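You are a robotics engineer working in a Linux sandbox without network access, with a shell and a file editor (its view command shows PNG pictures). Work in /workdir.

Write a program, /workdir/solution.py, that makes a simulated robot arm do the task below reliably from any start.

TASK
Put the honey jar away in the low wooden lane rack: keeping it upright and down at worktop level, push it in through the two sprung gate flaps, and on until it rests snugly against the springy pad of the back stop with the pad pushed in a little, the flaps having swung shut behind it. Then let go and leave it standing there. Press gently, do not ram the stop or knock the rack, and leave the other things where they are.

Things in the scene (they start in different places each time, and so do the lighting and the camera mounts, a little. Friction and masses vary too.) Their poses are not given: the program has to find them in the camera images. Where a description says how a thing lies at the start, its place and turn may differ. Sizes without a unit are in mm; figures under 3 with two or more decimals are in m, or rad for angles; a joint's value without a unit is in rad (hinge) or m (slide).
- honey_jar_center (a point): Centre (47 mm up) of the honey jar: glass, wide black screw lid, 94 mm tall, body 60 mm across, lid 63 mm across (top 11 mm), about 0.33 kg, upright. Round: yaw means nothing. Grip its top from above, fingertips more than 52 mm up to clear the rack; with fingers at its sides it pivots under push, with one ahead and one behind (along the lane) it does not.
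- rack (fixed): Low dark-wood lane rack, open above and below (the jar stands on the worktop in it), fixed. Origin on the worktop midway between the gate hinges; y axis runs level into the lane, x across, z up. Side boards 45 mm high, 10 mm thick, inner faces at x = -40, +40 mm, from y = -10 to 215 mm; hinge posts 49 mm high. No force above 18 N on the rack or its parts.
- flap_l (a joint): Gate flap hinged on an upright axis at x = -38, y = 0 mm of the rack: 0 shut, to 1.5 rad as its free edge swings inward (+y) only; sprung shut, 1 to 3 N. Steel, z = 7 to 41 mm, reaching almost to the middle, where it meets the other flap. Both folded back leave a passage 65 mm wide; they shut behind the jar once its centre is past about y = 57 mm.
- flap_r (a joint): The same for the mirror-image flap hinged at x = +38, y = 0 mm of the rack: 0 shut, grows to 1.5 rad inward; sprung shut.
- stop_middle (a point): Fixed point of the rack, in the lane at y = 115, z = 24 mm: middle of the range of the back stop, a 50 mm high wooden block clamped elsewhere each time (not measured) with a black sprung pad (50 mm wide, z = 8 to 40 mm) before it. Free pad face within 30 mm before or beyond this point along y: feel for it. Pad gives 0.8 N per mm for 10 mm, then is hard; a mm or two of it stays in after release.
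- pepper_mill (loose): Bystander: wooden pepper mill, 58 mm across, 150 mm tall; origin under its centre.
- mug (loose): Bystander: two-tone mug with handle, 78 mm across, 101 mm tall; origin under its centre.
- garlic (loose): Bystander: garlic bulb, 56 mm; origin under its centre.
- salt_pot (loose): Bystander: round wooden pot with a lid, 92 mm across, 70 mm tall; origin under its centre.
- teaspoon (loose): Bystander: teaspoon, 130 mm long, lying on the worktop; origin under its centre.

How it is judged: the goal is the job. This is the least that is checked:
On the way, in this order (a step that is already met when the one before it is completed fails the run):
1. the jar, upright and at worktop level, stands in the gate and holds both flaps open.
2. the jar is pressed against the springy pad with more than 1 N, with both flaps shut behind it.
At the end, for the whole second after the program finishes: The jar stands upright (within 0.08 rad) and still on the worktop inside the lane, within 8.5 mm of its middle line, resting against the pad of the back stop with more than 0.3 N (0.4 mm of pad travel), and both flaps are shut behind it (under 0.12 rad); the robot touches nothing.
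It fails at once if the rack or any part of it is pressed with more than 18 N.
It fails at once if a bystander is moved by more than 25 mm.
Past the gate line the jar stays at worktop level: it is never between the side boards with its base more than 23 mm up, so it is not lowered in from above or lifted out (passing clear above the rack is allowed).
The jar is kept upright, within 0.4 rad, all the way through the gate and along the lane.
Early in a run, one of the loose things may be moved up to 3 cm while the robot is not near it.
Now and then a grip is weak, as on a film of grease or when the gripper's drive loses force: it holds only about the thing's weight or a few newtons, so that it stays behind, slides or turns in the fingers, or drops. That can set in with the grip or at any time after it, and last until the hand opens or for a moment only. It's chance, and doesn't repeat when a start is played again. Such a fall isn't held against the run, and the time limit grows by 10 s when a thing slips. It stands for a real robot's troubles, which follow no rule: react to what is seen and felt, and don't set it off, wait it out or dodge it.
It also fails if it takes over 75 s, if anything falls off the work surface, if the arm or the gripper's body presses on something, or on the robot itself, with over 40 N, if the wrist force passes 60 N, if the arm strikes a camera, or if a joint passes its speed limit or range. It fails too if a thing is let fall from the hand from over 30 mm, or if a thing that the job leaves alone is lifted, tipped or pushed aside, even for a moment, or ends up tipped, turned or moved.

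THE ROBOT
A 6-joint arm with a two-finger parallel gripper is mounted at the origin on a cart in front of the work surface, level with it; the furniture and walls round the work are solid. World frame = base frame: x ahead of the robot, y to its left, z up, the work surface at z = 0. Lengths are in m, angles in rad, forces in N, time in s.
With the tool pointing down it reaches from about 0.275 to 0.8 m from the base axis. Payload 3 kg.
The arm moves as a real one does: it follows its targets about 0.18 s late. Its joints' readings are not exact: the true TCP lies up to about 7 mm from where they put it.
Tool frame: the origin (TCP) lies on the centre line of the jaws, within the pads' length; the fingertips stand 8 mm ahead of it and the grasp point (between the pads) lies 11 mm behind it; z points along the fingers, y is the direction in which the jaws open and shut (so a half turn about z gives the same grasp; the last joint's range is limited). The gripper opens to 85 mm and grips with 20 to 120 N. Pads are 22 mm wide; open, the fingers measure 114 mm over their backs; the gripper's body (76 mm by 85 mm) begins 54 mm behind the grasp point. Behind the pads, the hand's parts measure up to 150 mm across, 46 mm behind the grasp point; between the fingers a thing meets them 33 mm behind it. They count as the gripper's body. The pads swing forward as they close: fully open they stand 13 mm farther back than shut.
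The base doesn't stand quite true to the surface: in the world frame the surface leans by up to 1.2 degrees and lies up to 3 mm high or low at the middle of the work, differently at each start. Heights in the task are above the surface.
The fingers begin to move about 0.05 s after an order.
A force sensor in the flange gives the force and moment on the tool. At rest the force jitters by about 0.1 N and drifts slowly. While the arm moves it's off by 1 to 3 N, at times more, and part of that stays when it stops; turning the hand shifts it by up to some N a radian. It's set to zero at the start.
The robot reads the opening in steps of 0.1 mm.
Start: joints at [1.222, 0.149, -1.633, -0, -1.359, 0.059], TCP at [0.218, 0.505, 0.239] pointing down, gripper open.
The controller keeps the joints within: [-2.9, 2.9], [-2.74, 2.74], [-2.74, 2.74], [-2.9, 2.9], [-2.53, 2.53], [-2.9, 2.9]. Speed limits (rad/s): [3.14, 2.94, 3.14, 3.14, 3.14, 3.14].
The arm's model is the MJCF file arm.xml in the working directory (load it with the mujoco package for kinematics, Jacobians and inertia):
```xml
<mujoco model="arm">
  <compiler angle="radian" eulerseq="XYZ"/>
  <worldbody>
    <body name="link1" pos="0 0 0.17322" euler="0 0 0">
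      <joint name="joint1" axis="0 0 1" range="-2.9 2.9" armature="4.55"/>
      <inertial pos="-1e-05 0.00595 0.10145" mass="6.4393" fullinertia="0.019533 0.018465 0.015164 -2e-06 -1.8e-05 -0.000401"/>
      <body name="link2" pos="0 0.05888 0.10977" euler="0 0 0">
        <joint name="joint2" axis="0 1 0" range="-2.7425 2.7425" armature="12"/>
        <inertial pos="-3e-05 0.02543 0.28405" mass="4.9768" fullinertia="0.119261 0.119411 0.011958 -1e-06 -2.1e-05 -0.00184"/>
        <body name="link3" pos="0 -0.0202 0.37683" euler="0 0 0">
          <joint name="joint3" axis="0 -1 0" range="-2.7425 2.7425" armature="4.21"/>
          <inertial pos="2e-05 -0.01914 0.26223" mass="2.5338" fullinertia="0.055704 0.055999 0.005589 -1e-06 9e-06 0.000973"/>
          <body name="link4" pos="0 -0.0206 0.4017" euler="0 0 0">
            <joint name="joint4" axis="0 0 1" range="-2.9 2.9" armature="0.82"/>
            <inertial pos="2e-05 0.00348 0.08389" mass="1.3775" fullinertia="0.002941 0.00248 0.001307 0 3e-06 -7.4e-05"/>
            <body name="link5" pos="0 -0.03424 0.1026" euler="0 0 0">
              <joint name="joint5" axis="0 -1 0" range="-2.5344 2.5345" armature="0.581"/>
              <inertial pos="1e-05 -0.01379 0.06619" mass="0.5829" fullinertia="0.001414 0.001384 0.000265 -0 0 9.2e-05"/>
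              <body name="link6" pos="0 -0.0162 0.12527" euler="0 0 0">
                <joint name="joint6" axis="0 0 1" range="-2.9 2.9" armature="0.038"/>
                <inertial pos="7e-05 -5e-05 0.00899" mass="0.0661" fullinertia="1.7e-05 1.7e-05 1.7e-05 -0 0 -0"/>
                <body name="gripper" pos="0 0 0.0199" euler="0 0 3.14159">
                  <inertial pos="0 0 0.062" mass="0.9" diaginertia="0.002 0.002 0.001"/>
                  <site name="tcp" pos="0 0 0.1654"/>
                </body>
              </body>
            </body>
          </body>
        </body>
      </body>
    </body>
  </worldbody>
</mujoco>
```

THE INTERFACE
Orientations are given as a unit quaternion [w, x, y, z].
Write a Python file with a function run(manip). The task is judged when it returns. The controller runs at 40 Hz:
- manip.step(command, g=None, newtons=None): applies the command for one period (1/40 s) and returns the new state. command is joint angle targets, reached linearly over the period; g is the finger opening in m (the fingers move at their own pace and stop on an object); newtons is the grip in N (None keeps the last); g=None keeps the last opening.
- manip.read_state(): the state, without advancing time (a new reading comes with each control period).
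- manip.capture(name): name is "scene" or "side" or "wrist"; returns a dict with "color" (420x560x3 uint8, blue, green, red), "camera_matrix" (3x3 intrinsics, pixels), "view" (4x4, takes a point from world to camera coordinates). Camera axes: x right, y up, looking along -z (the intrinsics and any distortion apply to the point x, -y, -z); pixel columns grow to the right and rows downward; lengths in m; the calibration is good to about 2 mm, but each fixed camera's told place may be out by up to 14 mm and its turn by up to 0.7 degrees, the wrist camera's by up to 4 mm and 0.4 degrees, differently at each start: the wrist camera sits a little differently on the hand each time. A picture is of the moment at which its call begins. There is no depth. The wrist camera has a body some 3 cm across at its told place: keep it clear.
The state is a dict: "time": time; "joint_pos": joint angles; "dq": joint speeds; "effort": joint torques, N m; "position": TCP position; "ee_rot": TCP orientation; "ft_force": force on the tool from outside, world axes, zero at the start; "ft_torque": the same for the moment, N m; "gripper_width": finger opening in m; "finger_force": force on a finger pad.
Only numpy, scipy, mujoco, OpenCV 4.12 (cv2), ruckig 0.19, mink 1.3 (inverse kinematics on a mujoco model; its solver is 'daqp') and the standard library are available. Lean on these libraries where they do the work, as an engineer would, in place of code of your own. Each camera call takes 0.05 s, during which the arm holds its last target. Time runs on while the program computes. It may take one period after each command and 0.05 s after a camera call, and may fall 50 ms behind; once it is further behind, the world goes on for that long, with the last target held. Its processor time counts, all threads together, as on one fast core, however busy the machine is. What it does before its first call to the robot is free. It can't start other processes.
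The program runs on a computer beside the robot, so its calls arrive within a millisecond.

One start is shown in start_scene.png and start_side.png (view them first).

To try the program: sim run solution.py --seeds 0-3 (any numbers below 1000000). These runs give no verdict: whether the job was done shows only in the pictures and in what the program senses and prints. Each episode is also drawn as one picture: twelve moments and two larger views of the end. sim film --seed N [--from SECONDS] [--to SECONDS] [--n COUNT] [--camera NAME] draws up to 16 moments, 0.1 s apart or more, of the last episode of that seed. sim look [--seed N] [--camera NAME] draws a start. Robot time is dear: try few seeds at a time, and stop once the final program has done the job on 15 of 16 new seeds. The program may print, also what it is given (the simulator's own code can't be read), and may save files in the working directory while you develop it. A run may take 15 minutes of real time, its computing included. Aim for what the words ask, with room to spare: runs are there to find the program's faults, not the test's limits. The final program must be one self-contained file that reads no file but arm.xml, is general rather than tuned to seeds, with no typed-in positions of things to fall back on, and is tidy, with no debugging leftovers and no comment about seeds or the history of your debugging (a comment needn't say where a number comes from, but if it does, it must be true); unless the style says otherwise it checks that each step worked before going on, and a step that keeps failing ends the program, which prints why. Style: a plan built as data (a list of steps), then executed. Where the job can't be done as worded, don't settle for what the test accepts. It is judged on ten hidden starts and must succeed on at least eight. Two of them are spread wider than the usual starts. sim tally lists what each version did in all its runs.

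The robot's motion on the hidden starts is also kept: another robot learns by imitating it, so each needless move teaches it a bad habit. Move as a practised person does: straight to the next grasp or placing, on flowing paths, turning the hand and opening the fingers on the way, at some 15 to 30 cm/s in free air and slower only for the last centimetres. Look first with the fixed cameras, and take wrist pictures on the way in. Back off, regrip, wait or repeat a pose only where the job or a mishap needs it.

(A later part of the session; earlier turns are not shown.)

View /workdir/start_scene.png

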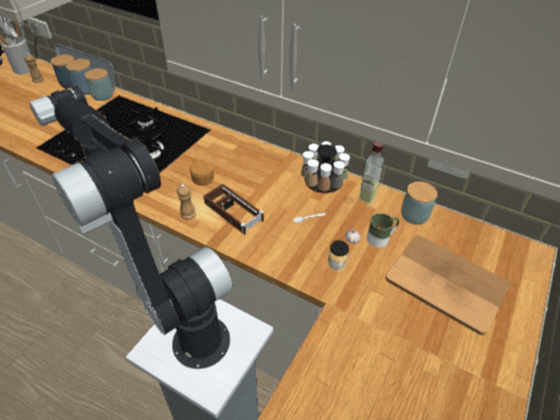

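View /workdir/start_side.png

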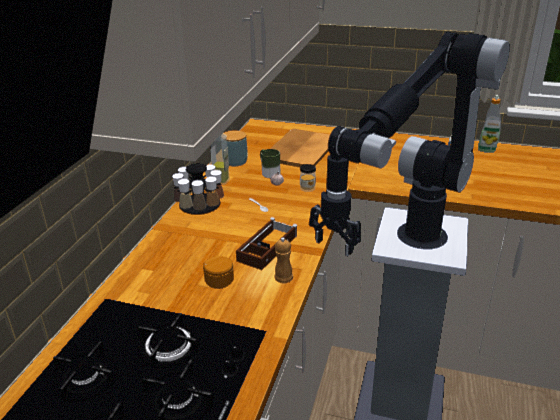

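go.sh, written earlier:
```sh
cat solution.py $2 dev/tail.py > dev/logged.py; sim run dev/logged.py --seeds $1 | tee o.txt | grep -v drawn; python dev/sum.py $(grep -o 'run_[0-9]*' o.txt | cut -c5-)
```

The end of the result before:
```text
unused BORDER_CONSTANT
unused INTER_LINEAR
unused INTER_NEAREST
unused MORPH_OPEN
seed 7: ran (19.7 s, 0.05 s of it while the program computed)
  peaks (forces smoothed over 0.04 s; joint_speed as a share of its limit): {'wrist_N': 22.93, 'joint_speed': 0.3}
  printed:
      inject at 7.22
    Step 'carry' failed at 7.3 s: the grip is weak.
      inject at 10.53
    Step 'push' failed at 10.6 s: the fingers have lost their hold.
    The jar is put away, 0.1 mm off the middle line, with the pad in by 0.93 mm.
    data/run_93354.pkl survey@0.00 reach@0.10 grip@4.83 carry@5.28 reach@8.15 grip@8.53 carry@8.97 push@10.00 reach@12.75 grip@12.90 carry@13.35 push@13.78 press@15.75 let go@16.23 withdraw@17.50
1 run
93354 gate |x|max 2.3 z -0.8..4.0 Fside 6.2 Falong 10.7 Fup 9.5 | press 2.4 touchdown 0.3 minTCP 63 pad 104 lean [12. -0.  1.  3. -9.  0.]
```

```bash
cd /workdir && sim run solution.py --seeds 100-103
```

```text
seed 100: stopped at 4.28 s: the force at the wrist passed 60 N (4.28 s, 0.09 s of it while the program computed)
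  peaks (forces smoothed over 0.04 s; joint_speed as a share of its limit): {'wrist_N': 61.46, 'joint_speed': 0.4}
seed 101: ran (13.99 s, 0.12 s of it while the program computed)
  peaks (forces smoothed over 0.04 s; joint_speed as a share of its limit): {'wrist_N': 13.15, 'joint_speed': 0.32}
  printed:
    The jar is put away, 0.2 mm off the middle line, with the pad in by 1.18 mm.
seed 102: ran (13.97 s, 0.09 s of it while the program computed)
  peaks (forces smoothed over 0.04 s; joint_speed as a share of its limit): {'wrist_N': 16.05, 'joint_speed': 0.32}
  printed:
    The jar is put away, 0.9 mm off the middle line, with the pad in by 0.89 mm.
seed 103: ran (13.82 s, 0.1 s of it while the program computed)
  peaks (forces smoothed over 0.04 s; joint_speed as a share of its limit): {'wrist_N': 32.31, 'joint_speed': 0.33}
  printed:
    The jar is put away, 0.6 mm off the middle line, with the pad in by 0.64 mm.
seed 100 drawn, picture: /workdir/pics/film_35_100.png
seed 101 drawn, picture: /workdir/pics/film_35_101.png
seed 102 drawn, picture: /workdir/pics/film_35_102.png
seed 103 drawn, picture: /workdir/pics/film_35_103.png
4 run
```

View /workdir/pics/film_35_100.png

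View /workdir/pics/film_35_103.png

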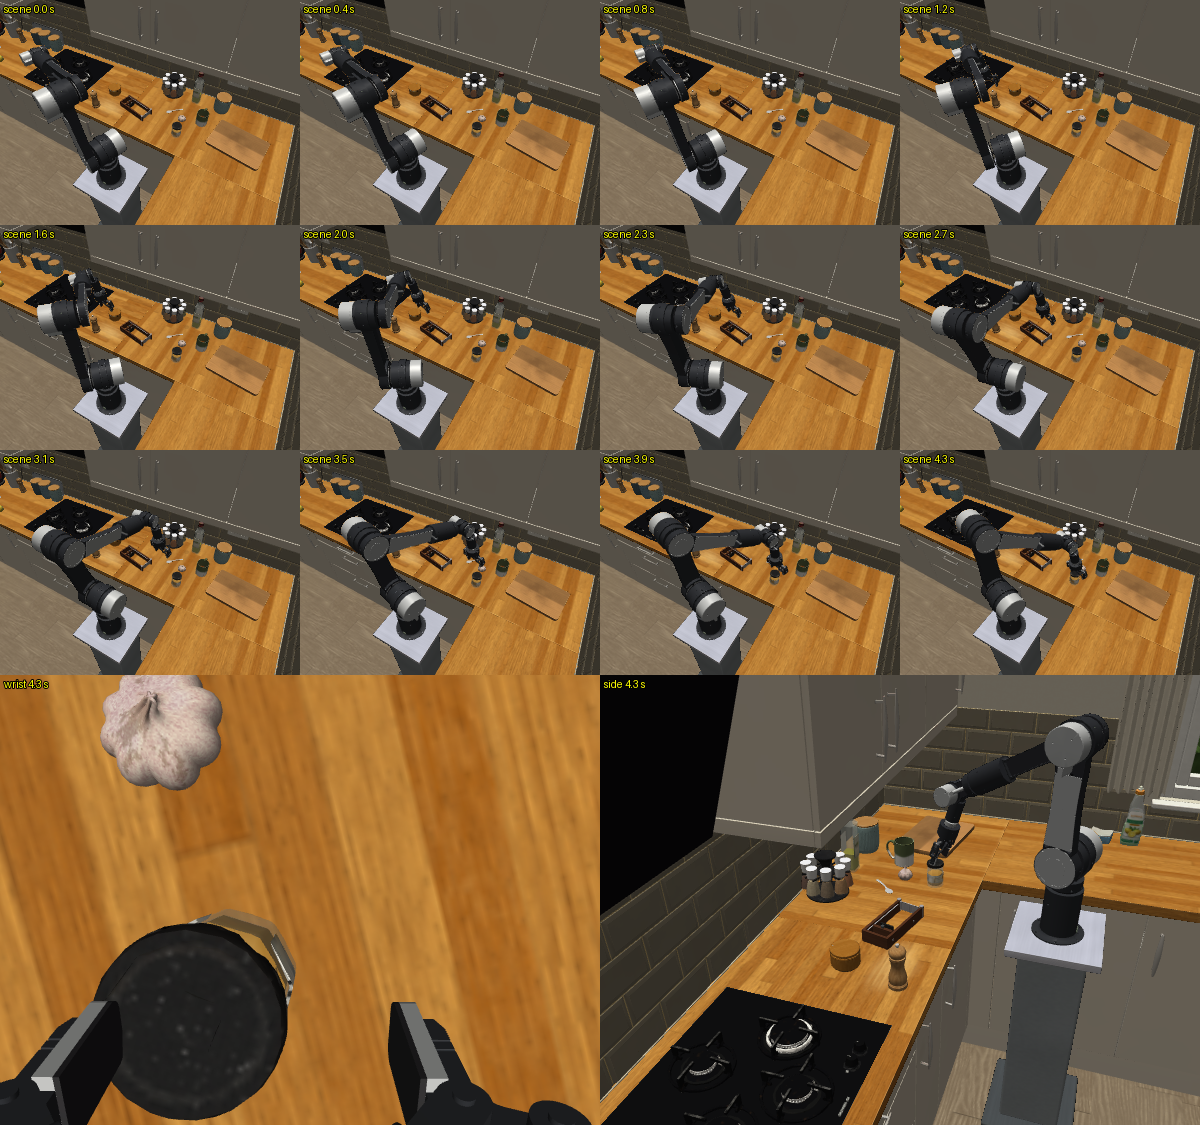

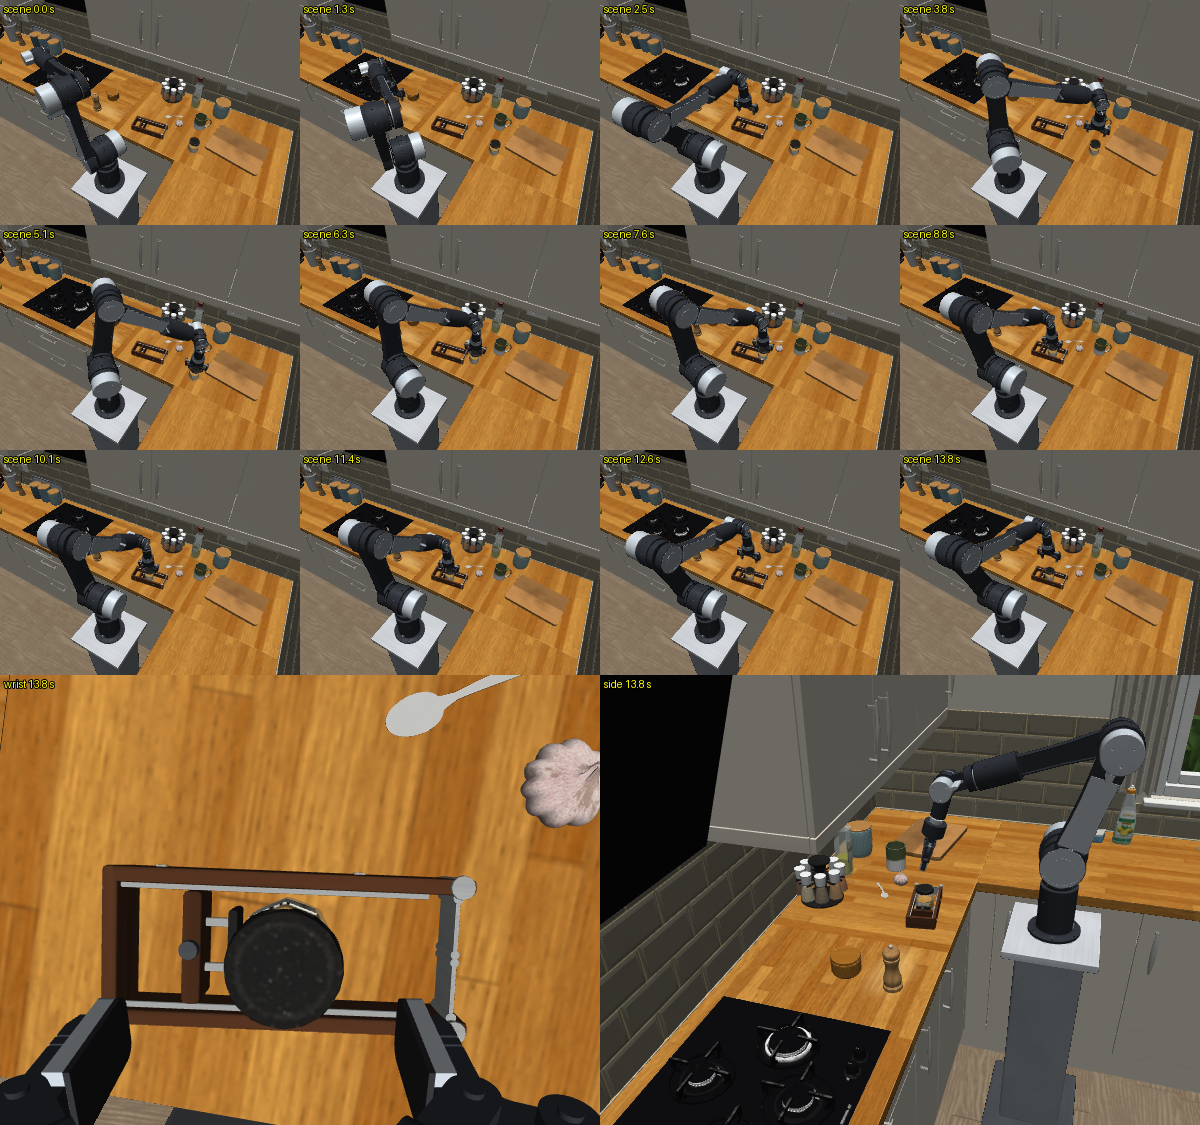

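```bash
cd /workdir && cat > dev/early.py <<'E'
_TRIES=1
def _fault(m,q,g,n):
    if m.job.arm.time>4.15: raise RuntimeError("stop")
    return q,g,n
E
sh dev/go.sh 100 dev/early.py 2>&1 | tail -4; ID=$(grep -o 'run_[0-9]*' o.txt | cut -c5-); python dev/show.py $ID 2.4 4.3 3; cp pics/z.png pics/z100.png; sh dev/go.sh 103
```

View /workdir/pics/z100.png

```text
    
    data/run_27338.pkl survey@0.00 reach@0.05
1 run
27338 no lane
2.42 reach   [504.2  89.4 203.2] w85.0 ff0 err [ 8.0 46.8  1.4] [-4.0  2.1  0.5]
2.50 reach   [501.4  69.1 202.9] w85.0 ff0 err [ 7.5 47.3  1.8] [-3.0  2.4 -0.8]
2.58 reach   [498.8  48.7 202.5] w85.0 ff0 err [ 7.3 47.8  2.2] [-3.0  2.8 -0.3]
2.65 reach   [496.4  27.8 201.9] w85.0 ff0 err [ 6.8 47.7  2.5] [-3.1  2.3 -1.2]
2.73 reach   [494.0   6.8 201.2] w85.0 ff0 err [ 7.0 54.6  3.4] [-3.4  1.6  0.5]
2.85 reach   [490.5 -28.5 199.7] w85.0 ff0 err [ 5.8 47.2  3.9] [-3.1  2.2 -0.2]
2.92 reach   [488.6 -48.7 198.6] w85.0 ff0 err [ 5.6 47.8  4.8] [-3.9  2.2  0.1]
3.00 reach   [486.9 -69.6 197.9] w85.0 ff0 err [ 5.3 47.7  6.6] [-2.8  2.6  0.4]
3.08 reach   [484.5 -90.5 196.9] w85.0 ff0 err [ 4.2 46.8  8.9] [-3.5  1.5 -0.1]
3.20 reach   [ 479.3 -124.7  190.3] w85.0 ff0 err [ 1.1 40.0  9.7] [-2.9  1.4  0.5]
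3.27 reach   [ 477.7 -142.5  186.6] w85.0 ff0 err [ 2.3 33.9 13.0] [-2.6  2.3  0.0]
3.35 reach   [ 476.3 -158.5  182.0] w85.0 ff0 err [ 5.0 25.0 15.1] [-2.2  2.7 -1.0]
3.42 reach   [ 474.4 -171.4  176.6] w85.0 ff0 err [ 7.0 18.5 16.8] [-3.2  2.0 -0.1]
3.55 reach   [ 471.9 -186.9  169.3] w85.0 ff0 err [ 7.0  9.3 24.3] [-2.4  1.4  0.6]
3.62 reach   [ 469.1 -192.3  161.4] w85.0 ff0 err [ 4.4  5.7 29.7] [-3.0  1.3  1.6]
3.70 reach   [ 467.3 -195.7  150.7] w85.0 ff0 err [ 2.9  3.8 33.0] [-3.5  1.7  1.2]
3.77 reach   [ 466.5 -198.2  137.8] w85.0 ff0 err [ 2.0  1.7 30.0] [-3.2  1.5 -0.4]
3.85 reach   [ 465.8 -199.7  124.9] w85.0 ff0 err [ 1.4  0.1 28.7] [-3.1  1.6 -0.4]
3.98 reach   [ 465.2 -200.6  107.0] w85.0 ff0 err [ 0.1 -1.4 20.7] [-3.4  1.1 -0.4]
4.05 reach   [ 465.2 -200.5   98.3] w85.0 ff0 err [-2.4 -4.1 19.5] [-2.3  2.1 -0.2]
4.12 reach   [ 465.6 -200.7   90.0] w85.0 ff0 err [-5.5 -9.2 18.4] [-3.2  2.8  0.0]
pic 2.73 [ 495.0   53.0   -2.3 -237.2   -6.2   10.1   -1.2    3.0   -2.3    7.9] lid [ 472.0 -200.0   94.0] held None [140.9]
pic 3.10 [ 495.0   53.2   -2.4 -237.5   -6.1   10.5   -1.3    2.9   -2.6    8.1] lid [ 457.5 -194.2   91.6] held None [140.9]
pic 3.48 [ 495.0   53.2   -2.4 -237.5   -6.1   10.5   -1.3    2.9   -2.6    8.1] lid [ 457.1 -197.1   88.9] held None [140.9]
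pic 3.85 [ 495.0   53.2   -2.4 -237.5   -6.1   10.5   -1.3    2.9   -2.6    8.1] lid [ 467.3 -177.6   89.1] held None [140.9]
seed 103: ran (13.88 s, 0.13 s of it while the program computed)
  peaks (forces smoothed over 0.04 s; joint_speed as a share of its limit): {'wrist_N': 33.51, 'joint_speed': 0.33}
  printed:
    The jar is put away, 0.6 mm off the middle line, with the pad in by 0.64 mm.
    data/run_60497.pkl survey@0.00 reach@0.18 grip@4.51 carry@4.96 push@6.76 press@9.38 let go@9.86 withdraw@11.66
1 run
60497 gate |x|max 0.4 z 1.1..4.1 Fside 1.5 Falong 4.9 Fup 1.4 | press 2.7 touchdown -0.4 minTCP 68 pad 136 lean [-1. -2.  1.  3. -4.  2.]
```

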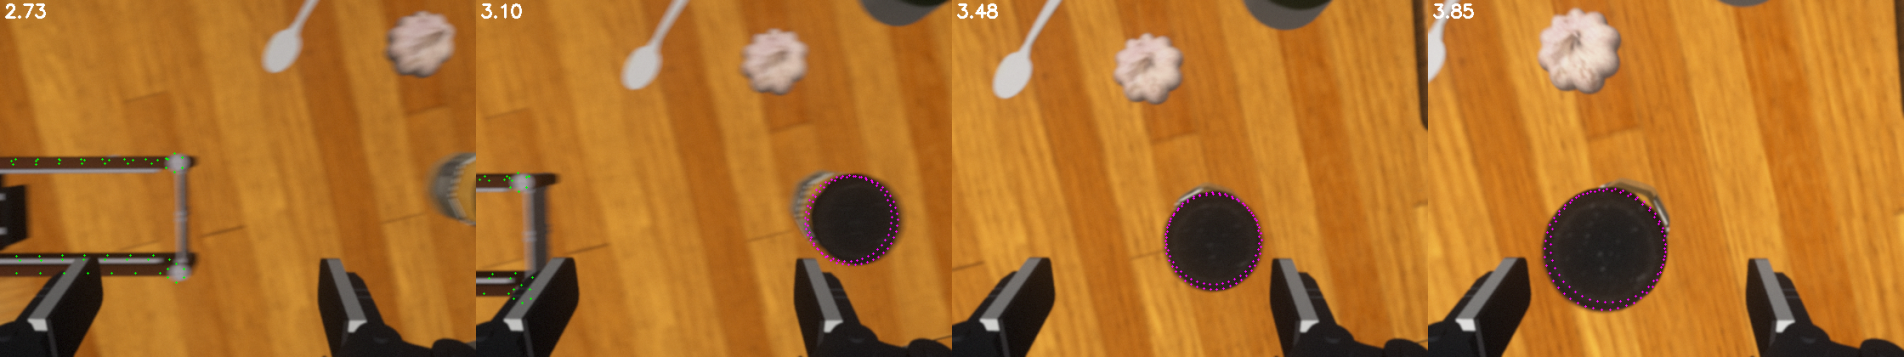

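```bash
cd /workdir && sim film --seed 100 --from 3.2 --to 4.1 --n 10 --camera wrist; python dev/show.py 60497 9.7 11.8 2 | cut -c1-150; python dev/show.py 60497 4.4 5.3 2 | cut -c1-150
```

```text
picture: /workdir/pics/part_4_100.png
9.71 press   [448.5  -6.5  70.3] w61.6 ff56 [  0.2 107.8   2.1] c [ 0.1 -2.4 -0.1] n [0.0 0.0]
9.81 press   [448.4  -6.2  70.3] w61.6 ff56 [  0.2 108.1   2.1] c [ 0.0 -2.7 -0.0] n [0.0 0.0]
9.86 press   [448.4  -6.2  70.3] w61.6 ff56 [  0.2 108.3   2.0] c [-0.2 -2.9  0.1] n [0.0 0.0]
9.91 let go  [448.4  -6.2  70.3] w61.6 ff56 [  0.2 108.3   2.0] c [ 0.1 -3.1  0.1] n [0.0 0.0]
9.96 let go  [448.4  -6.2  70.3] w61.6 ff56 [  0.2 108.3   2.0] c [ 0.0 -2.9 -0.1] n [0.0 0.0]
10.01 let go  [448.4  -6.2  70.3] w61.6 ff56 [  0.2 108.3   2.0] c [-0.0 -2.9  0.0] n [0.0 0.0]
10.06 let go  [448.4  -6.2  70.3] w61.6 ff56 [  0.2 108.3   2.0] c [ 0.0 -3.0 -0.3] n [0.0 0.0]
10.11 let go  [448.4  -6.2  70.3] w61.6 ff56 [  0.2 108.3   2.0] c [-0.1 -2.9  0.1] n [0.0 0.0]
10.16 let go  [448.4  -6.2  70.3] w61.6 ff56 [  0.2 108.3   2.0] c [-0.1 -3.0  0.1] n [0.0 0.0]
10.21 let go  [448.5  -6.2  70.2] w61.6 ff56 [  0.2 108.3   2.0] c [-0.2 -2.8  1.0] n [0.0 0.0]
10.26 let go  [448.8  -6.2  70.1] w61.6 ff56 [  0.4 108.3   1.8] c [-0.6 -2.7  2.2] n [0.0 0.0]
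10.31 let go  [449.0  -6.2  69.9] w61.6 ff56 [  0.7 108.2   1.7] c [-0.7 -2.9  2.1] n [0.0 0.0]
10.36 let go  [449.1  -6.3  69.8] w61.6 ff56 [  0.8 108.2   1.6] c [-0.9 -2.7  2.3] n [0.0 0.0]
10.41 let go  [449.2  -6.3  69.4] w61.6 ff56 [  0.9 108.2   1.4] c [-0.6 -2.5  2.2] n [0.0 0.0]
10.46 let go  [449.2  -6.3  68.6] w61.6 ff56 [  0.9 108.1   0.7] c [-1.0 -2.7  2.1] n [0.0 0.0]
10.51 let go  [449.3  -6.3  67.9] w61.6 ff58 [  0.8 108.1  -0.2] c [-0.3 -2.7  2.2] n [0.0 0.0]
10.56 let go  [449.7  -6.3  67.7] w61.6 ff60 [  1.2 108.1  -0.5] c [-10.0  -0.4  42.7] n [0.0 0.0]
10.61 let go  [449.8  -6.3  67.2] w63.1 ff4 [  1.4 108.0  -0.8] c [-5.4 -0.8 23.2] n [0.0 0.0]
10.66 let go  [449.7  -6.3  66.5] w63.9 ff1 [  1.4 108.0  -1.4] c [-0.6 -1.6  4.7] n [0.0 0.0]
10.71 let go  [449.7  -6.3  65.8] w64.7 ff1 [  1.4 108.0  -2.1] c [-0.4 -1.1  4.6] n [0.0 0.0]
10.76 let go  [449.3  -6.4  64.8] w65.5 ff1 [  1.2 108.0  -3.0] c [ 0.1 -0.7  4.5] n [0.0 0.0]
10.81 let go  [448.8  -6.4  63.8] w66.3 ff0 [  0.8 108.1  -4.0] c [-0.6 -0.7  4.2] n [0.0 0.0]
10.86 let go  [448.4  -6.4  63.0] w67.1 ff0 [  0.3 108.1  -4.9] c [-0.2 -0.7  3.9] n [0.0 0.0]
10.91 let go  [448.2  -6.4  62.4] w67.9 ff0 [  0.0 108.1  -5.6] c [0.3 0.1 3.8] n [0.0 0.0]
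10.96 let go  [448.0  -6.4  62.1] w68.4 ff0 [ -0.1 108.1  -6.0] c [-0.1 -0.2  3.4] n [0.0 0.0]
11.01 let go  [448.0  -6.4  62.0] w68.6 ff0 [ -0.2 108.2  -6.2] c [ 0.3 -0.1  3.8] n [0.0 0.0]
11.06 let go  [448.0  -6.4  62.0] w68.8 ff0 [ -0.2 108.1  -6.3] c [-0.2  0.1  3.6] n [0.0 0.0]
11.11 let go  [448.1  -6.4  61.9] w69.0 ff0 [ -0.1 108.1  -6.3] c [0.0 0.2 3.2] n [0.0 0.0]
11.16 let go  [448.1  -6.4  61.9] w69.2 ff0 [ -0.1 108.1  -6.3] c [-0.1 -0.0  3.5] n [0.0 0.0]
11.21 let go  [448.1  -6.4  61.9] w69.4 ff0 [ -0.1 108.1  -6.3] c [-0.1  0.1  3.5] n [0.0 0.0]
11.26 let go  [448.1  -6.4  61.9] w69.6 ff0 [ -0.1 108.1  -6.3] c [-0.2  0.2  3.3] n [0.0 0.0]
11.31 let go  [448.1  -6.4  61.9] w69.8 ff0 [ -0.1 108.1  -6.4] c [-0.3  0.1  3.7] n [0.0 0.0]
11.36 let go  [448.1  -6.4  61.9] w70.0 ff0 [ -0.1 108.1  -6.4] c [-0.1 -0.1  3.4] n [0.0 0.0]
11.41 let go  [448.1  -6.4  61.9] w70.2 ff0 [ -0.1 108.1  -6.4] c [-0.1  0.2  3.5] n [0.0 0.0]
11.46 let go  [448.1  -6.4  61.9] w70.3 ff0 [ -0.1 108.1  -6.4] c [0.1 0.3 3.4] n [0.0 0.0]
11.51 let go  [448.1  -6.4  61.9] w70.6 ff0 err [-0.1 -0.4 -0.0] [-1.5 -1.6  0.3]
11.56 let go  [448.1  -6.4  61.9] w73.1 ff0 err [-0.1 -0.4 -0.0] [-1.5 -1.5  0.7]
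11.66 let go  [448.0  -6.1  61.8] w84.6 ff0 err [-0.1 -0.1 -0.1] [-1.3 -1.6  0.2]
11.71 withdra [448.0  -6.1  61.8] w85.0 ff0 err [-0.1 -0.0 -0.4] [-1.4 -1.8  0.3]
11.76 withdra [448.0  -6.1  61.8] w85.0 ff0 err [-0.1 -0.0 -2.0] [-1.4 -1.7  0.6]
pic 9.73 [ 455.6 -116.0   -6.2  130.6   -0.9   -2.5    1.0    3.2   -3.8    1.8] lid [ 414.7 -343.2   85.5] held [ -2.0   1.1 -20.6] [136.5]
pic 11.58 [ 455.6 -116.1   -6.2  130.6   -0.8   -2.5    1.0    3.2   -3.8    1.8] lid [441.5  -8.5  89.6] held None [136.5]
4.41 reach   [ 422.1 -340.6   81.7] w85.0 ff0 err [ 0.5 -0.3 15.1] [-1.1 -2.1  0.8]
4.46 reach   [ 422.0 -340.5   76.8] w85.0 ff0 err [ 0.4 -0.3 11.0] [-1.1 -1.8 -0.1]
4.51 reach   [ 421.8 -340.4   72.4] w85.0 ff0 err [ 0.2 -0.2  6.7] [-0.8 -2.0 -0.6]
4.61 grip    [ 421.4 -340.1   67.2] w79.4 ff0 err [-0.2  0.2  1.4] [-1.6 -1.7  0.3]
4.66 grip    [ 421.4 -340.0   66.3] w72.8 ff0 err [-0.2  0.2  0.6] [-1.5 -1.6 -0.0]
4.71 grip    [ 421.5 -340.2   66.1] w66.5 ff0 err [-0.1  0.1  0.4] [-1.1 -1.7  0.2]
4.76 grip    [ 421.7 -340.3   66.1] w65.8 ff0 err [ 0.1 -0.1  0.2] [-1.4 -1.4  0.6]
4.81 grip    [ 421.7 -340.4   66.1] w64.5 ff0 err [ 0.2 -0.1 -0.6] [-1.2 -1.8  0.3]
4.86 grip    [ 421.7 -340.4   66.2] w63.0 ff6 err [ 0.2 -0.2 -1.3] [-2.4 -1.5  4.9]
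4.91 grip    [ 421.8 -340.5   66.3] w62.6 ff20 err [ 0.2 -0.2 -1.4] [-2.9 -1.0 12.3]
5.01 carry   [ 421.8 -340.5   66.3] w62.6 ff20 [ -70.4 -222.0   -2.7] c [-1.6  0.7 15.8] n [0.0 0.0]
5.06 carry   [ 421.8 -340.5   66.3] w62.6 ff20 [ -70.4 -222.0   -2.7] c [-1.8  0.7 15.8] n [0.0 0.0]
5.11 carry   [ 421.8 -340.5   66.3] w62.6 ff20 [ -70.4 -222.0   -2.7] c [-1.8  0.6 15.9] n [0.0 0.0]
5.16 carry   [ 421.8 -340.5   66.3] w62.6 ff20 [ -70.4 -222.0   -2.7] c [-1.7  0.9 15.7] n [0.0 0.0]
5.21 carry   [ 421.5 -340.0   66.6] w62.5 ff23 [ -70.5 -221.9   -2.6] c [ 0.9 -2.0  5.1] n [0.0 0.0]
5.26 carry   [ 420.8 -339.0   68.1] w61.6 ff56 [ -70.9 -221.0   -1.8] c [ 0.2 -0.3  0.2] n [0.0 0.0]
pic 4.53 [ 456.0 -113.9   -6.4  130.7   -3.7   -2.2   -0.6    2.7   -3.3    9.5] lid [ 414.7 -343.2   85.5] held None [136.4]
pic 4.91 [ 456.0 -113.9   -6.4  130.7   -3.7   -2.2   -0.6    2.7   -3.3    9.5] lid [ 414.7 -343.2   85.5] held [ -2.0   1.1 -20.6] [136.4]
pic 5.28 [ 456.0 -113.9   -6.4  130.7   -3.7   -2.2   -0.6    2.7   -3.3    9.5] lid [ 414.7 -343.2   85.5] held [ -2.0   1.1 -20.6] [136.4]
```

View /workdir/pics/part_4_100.png

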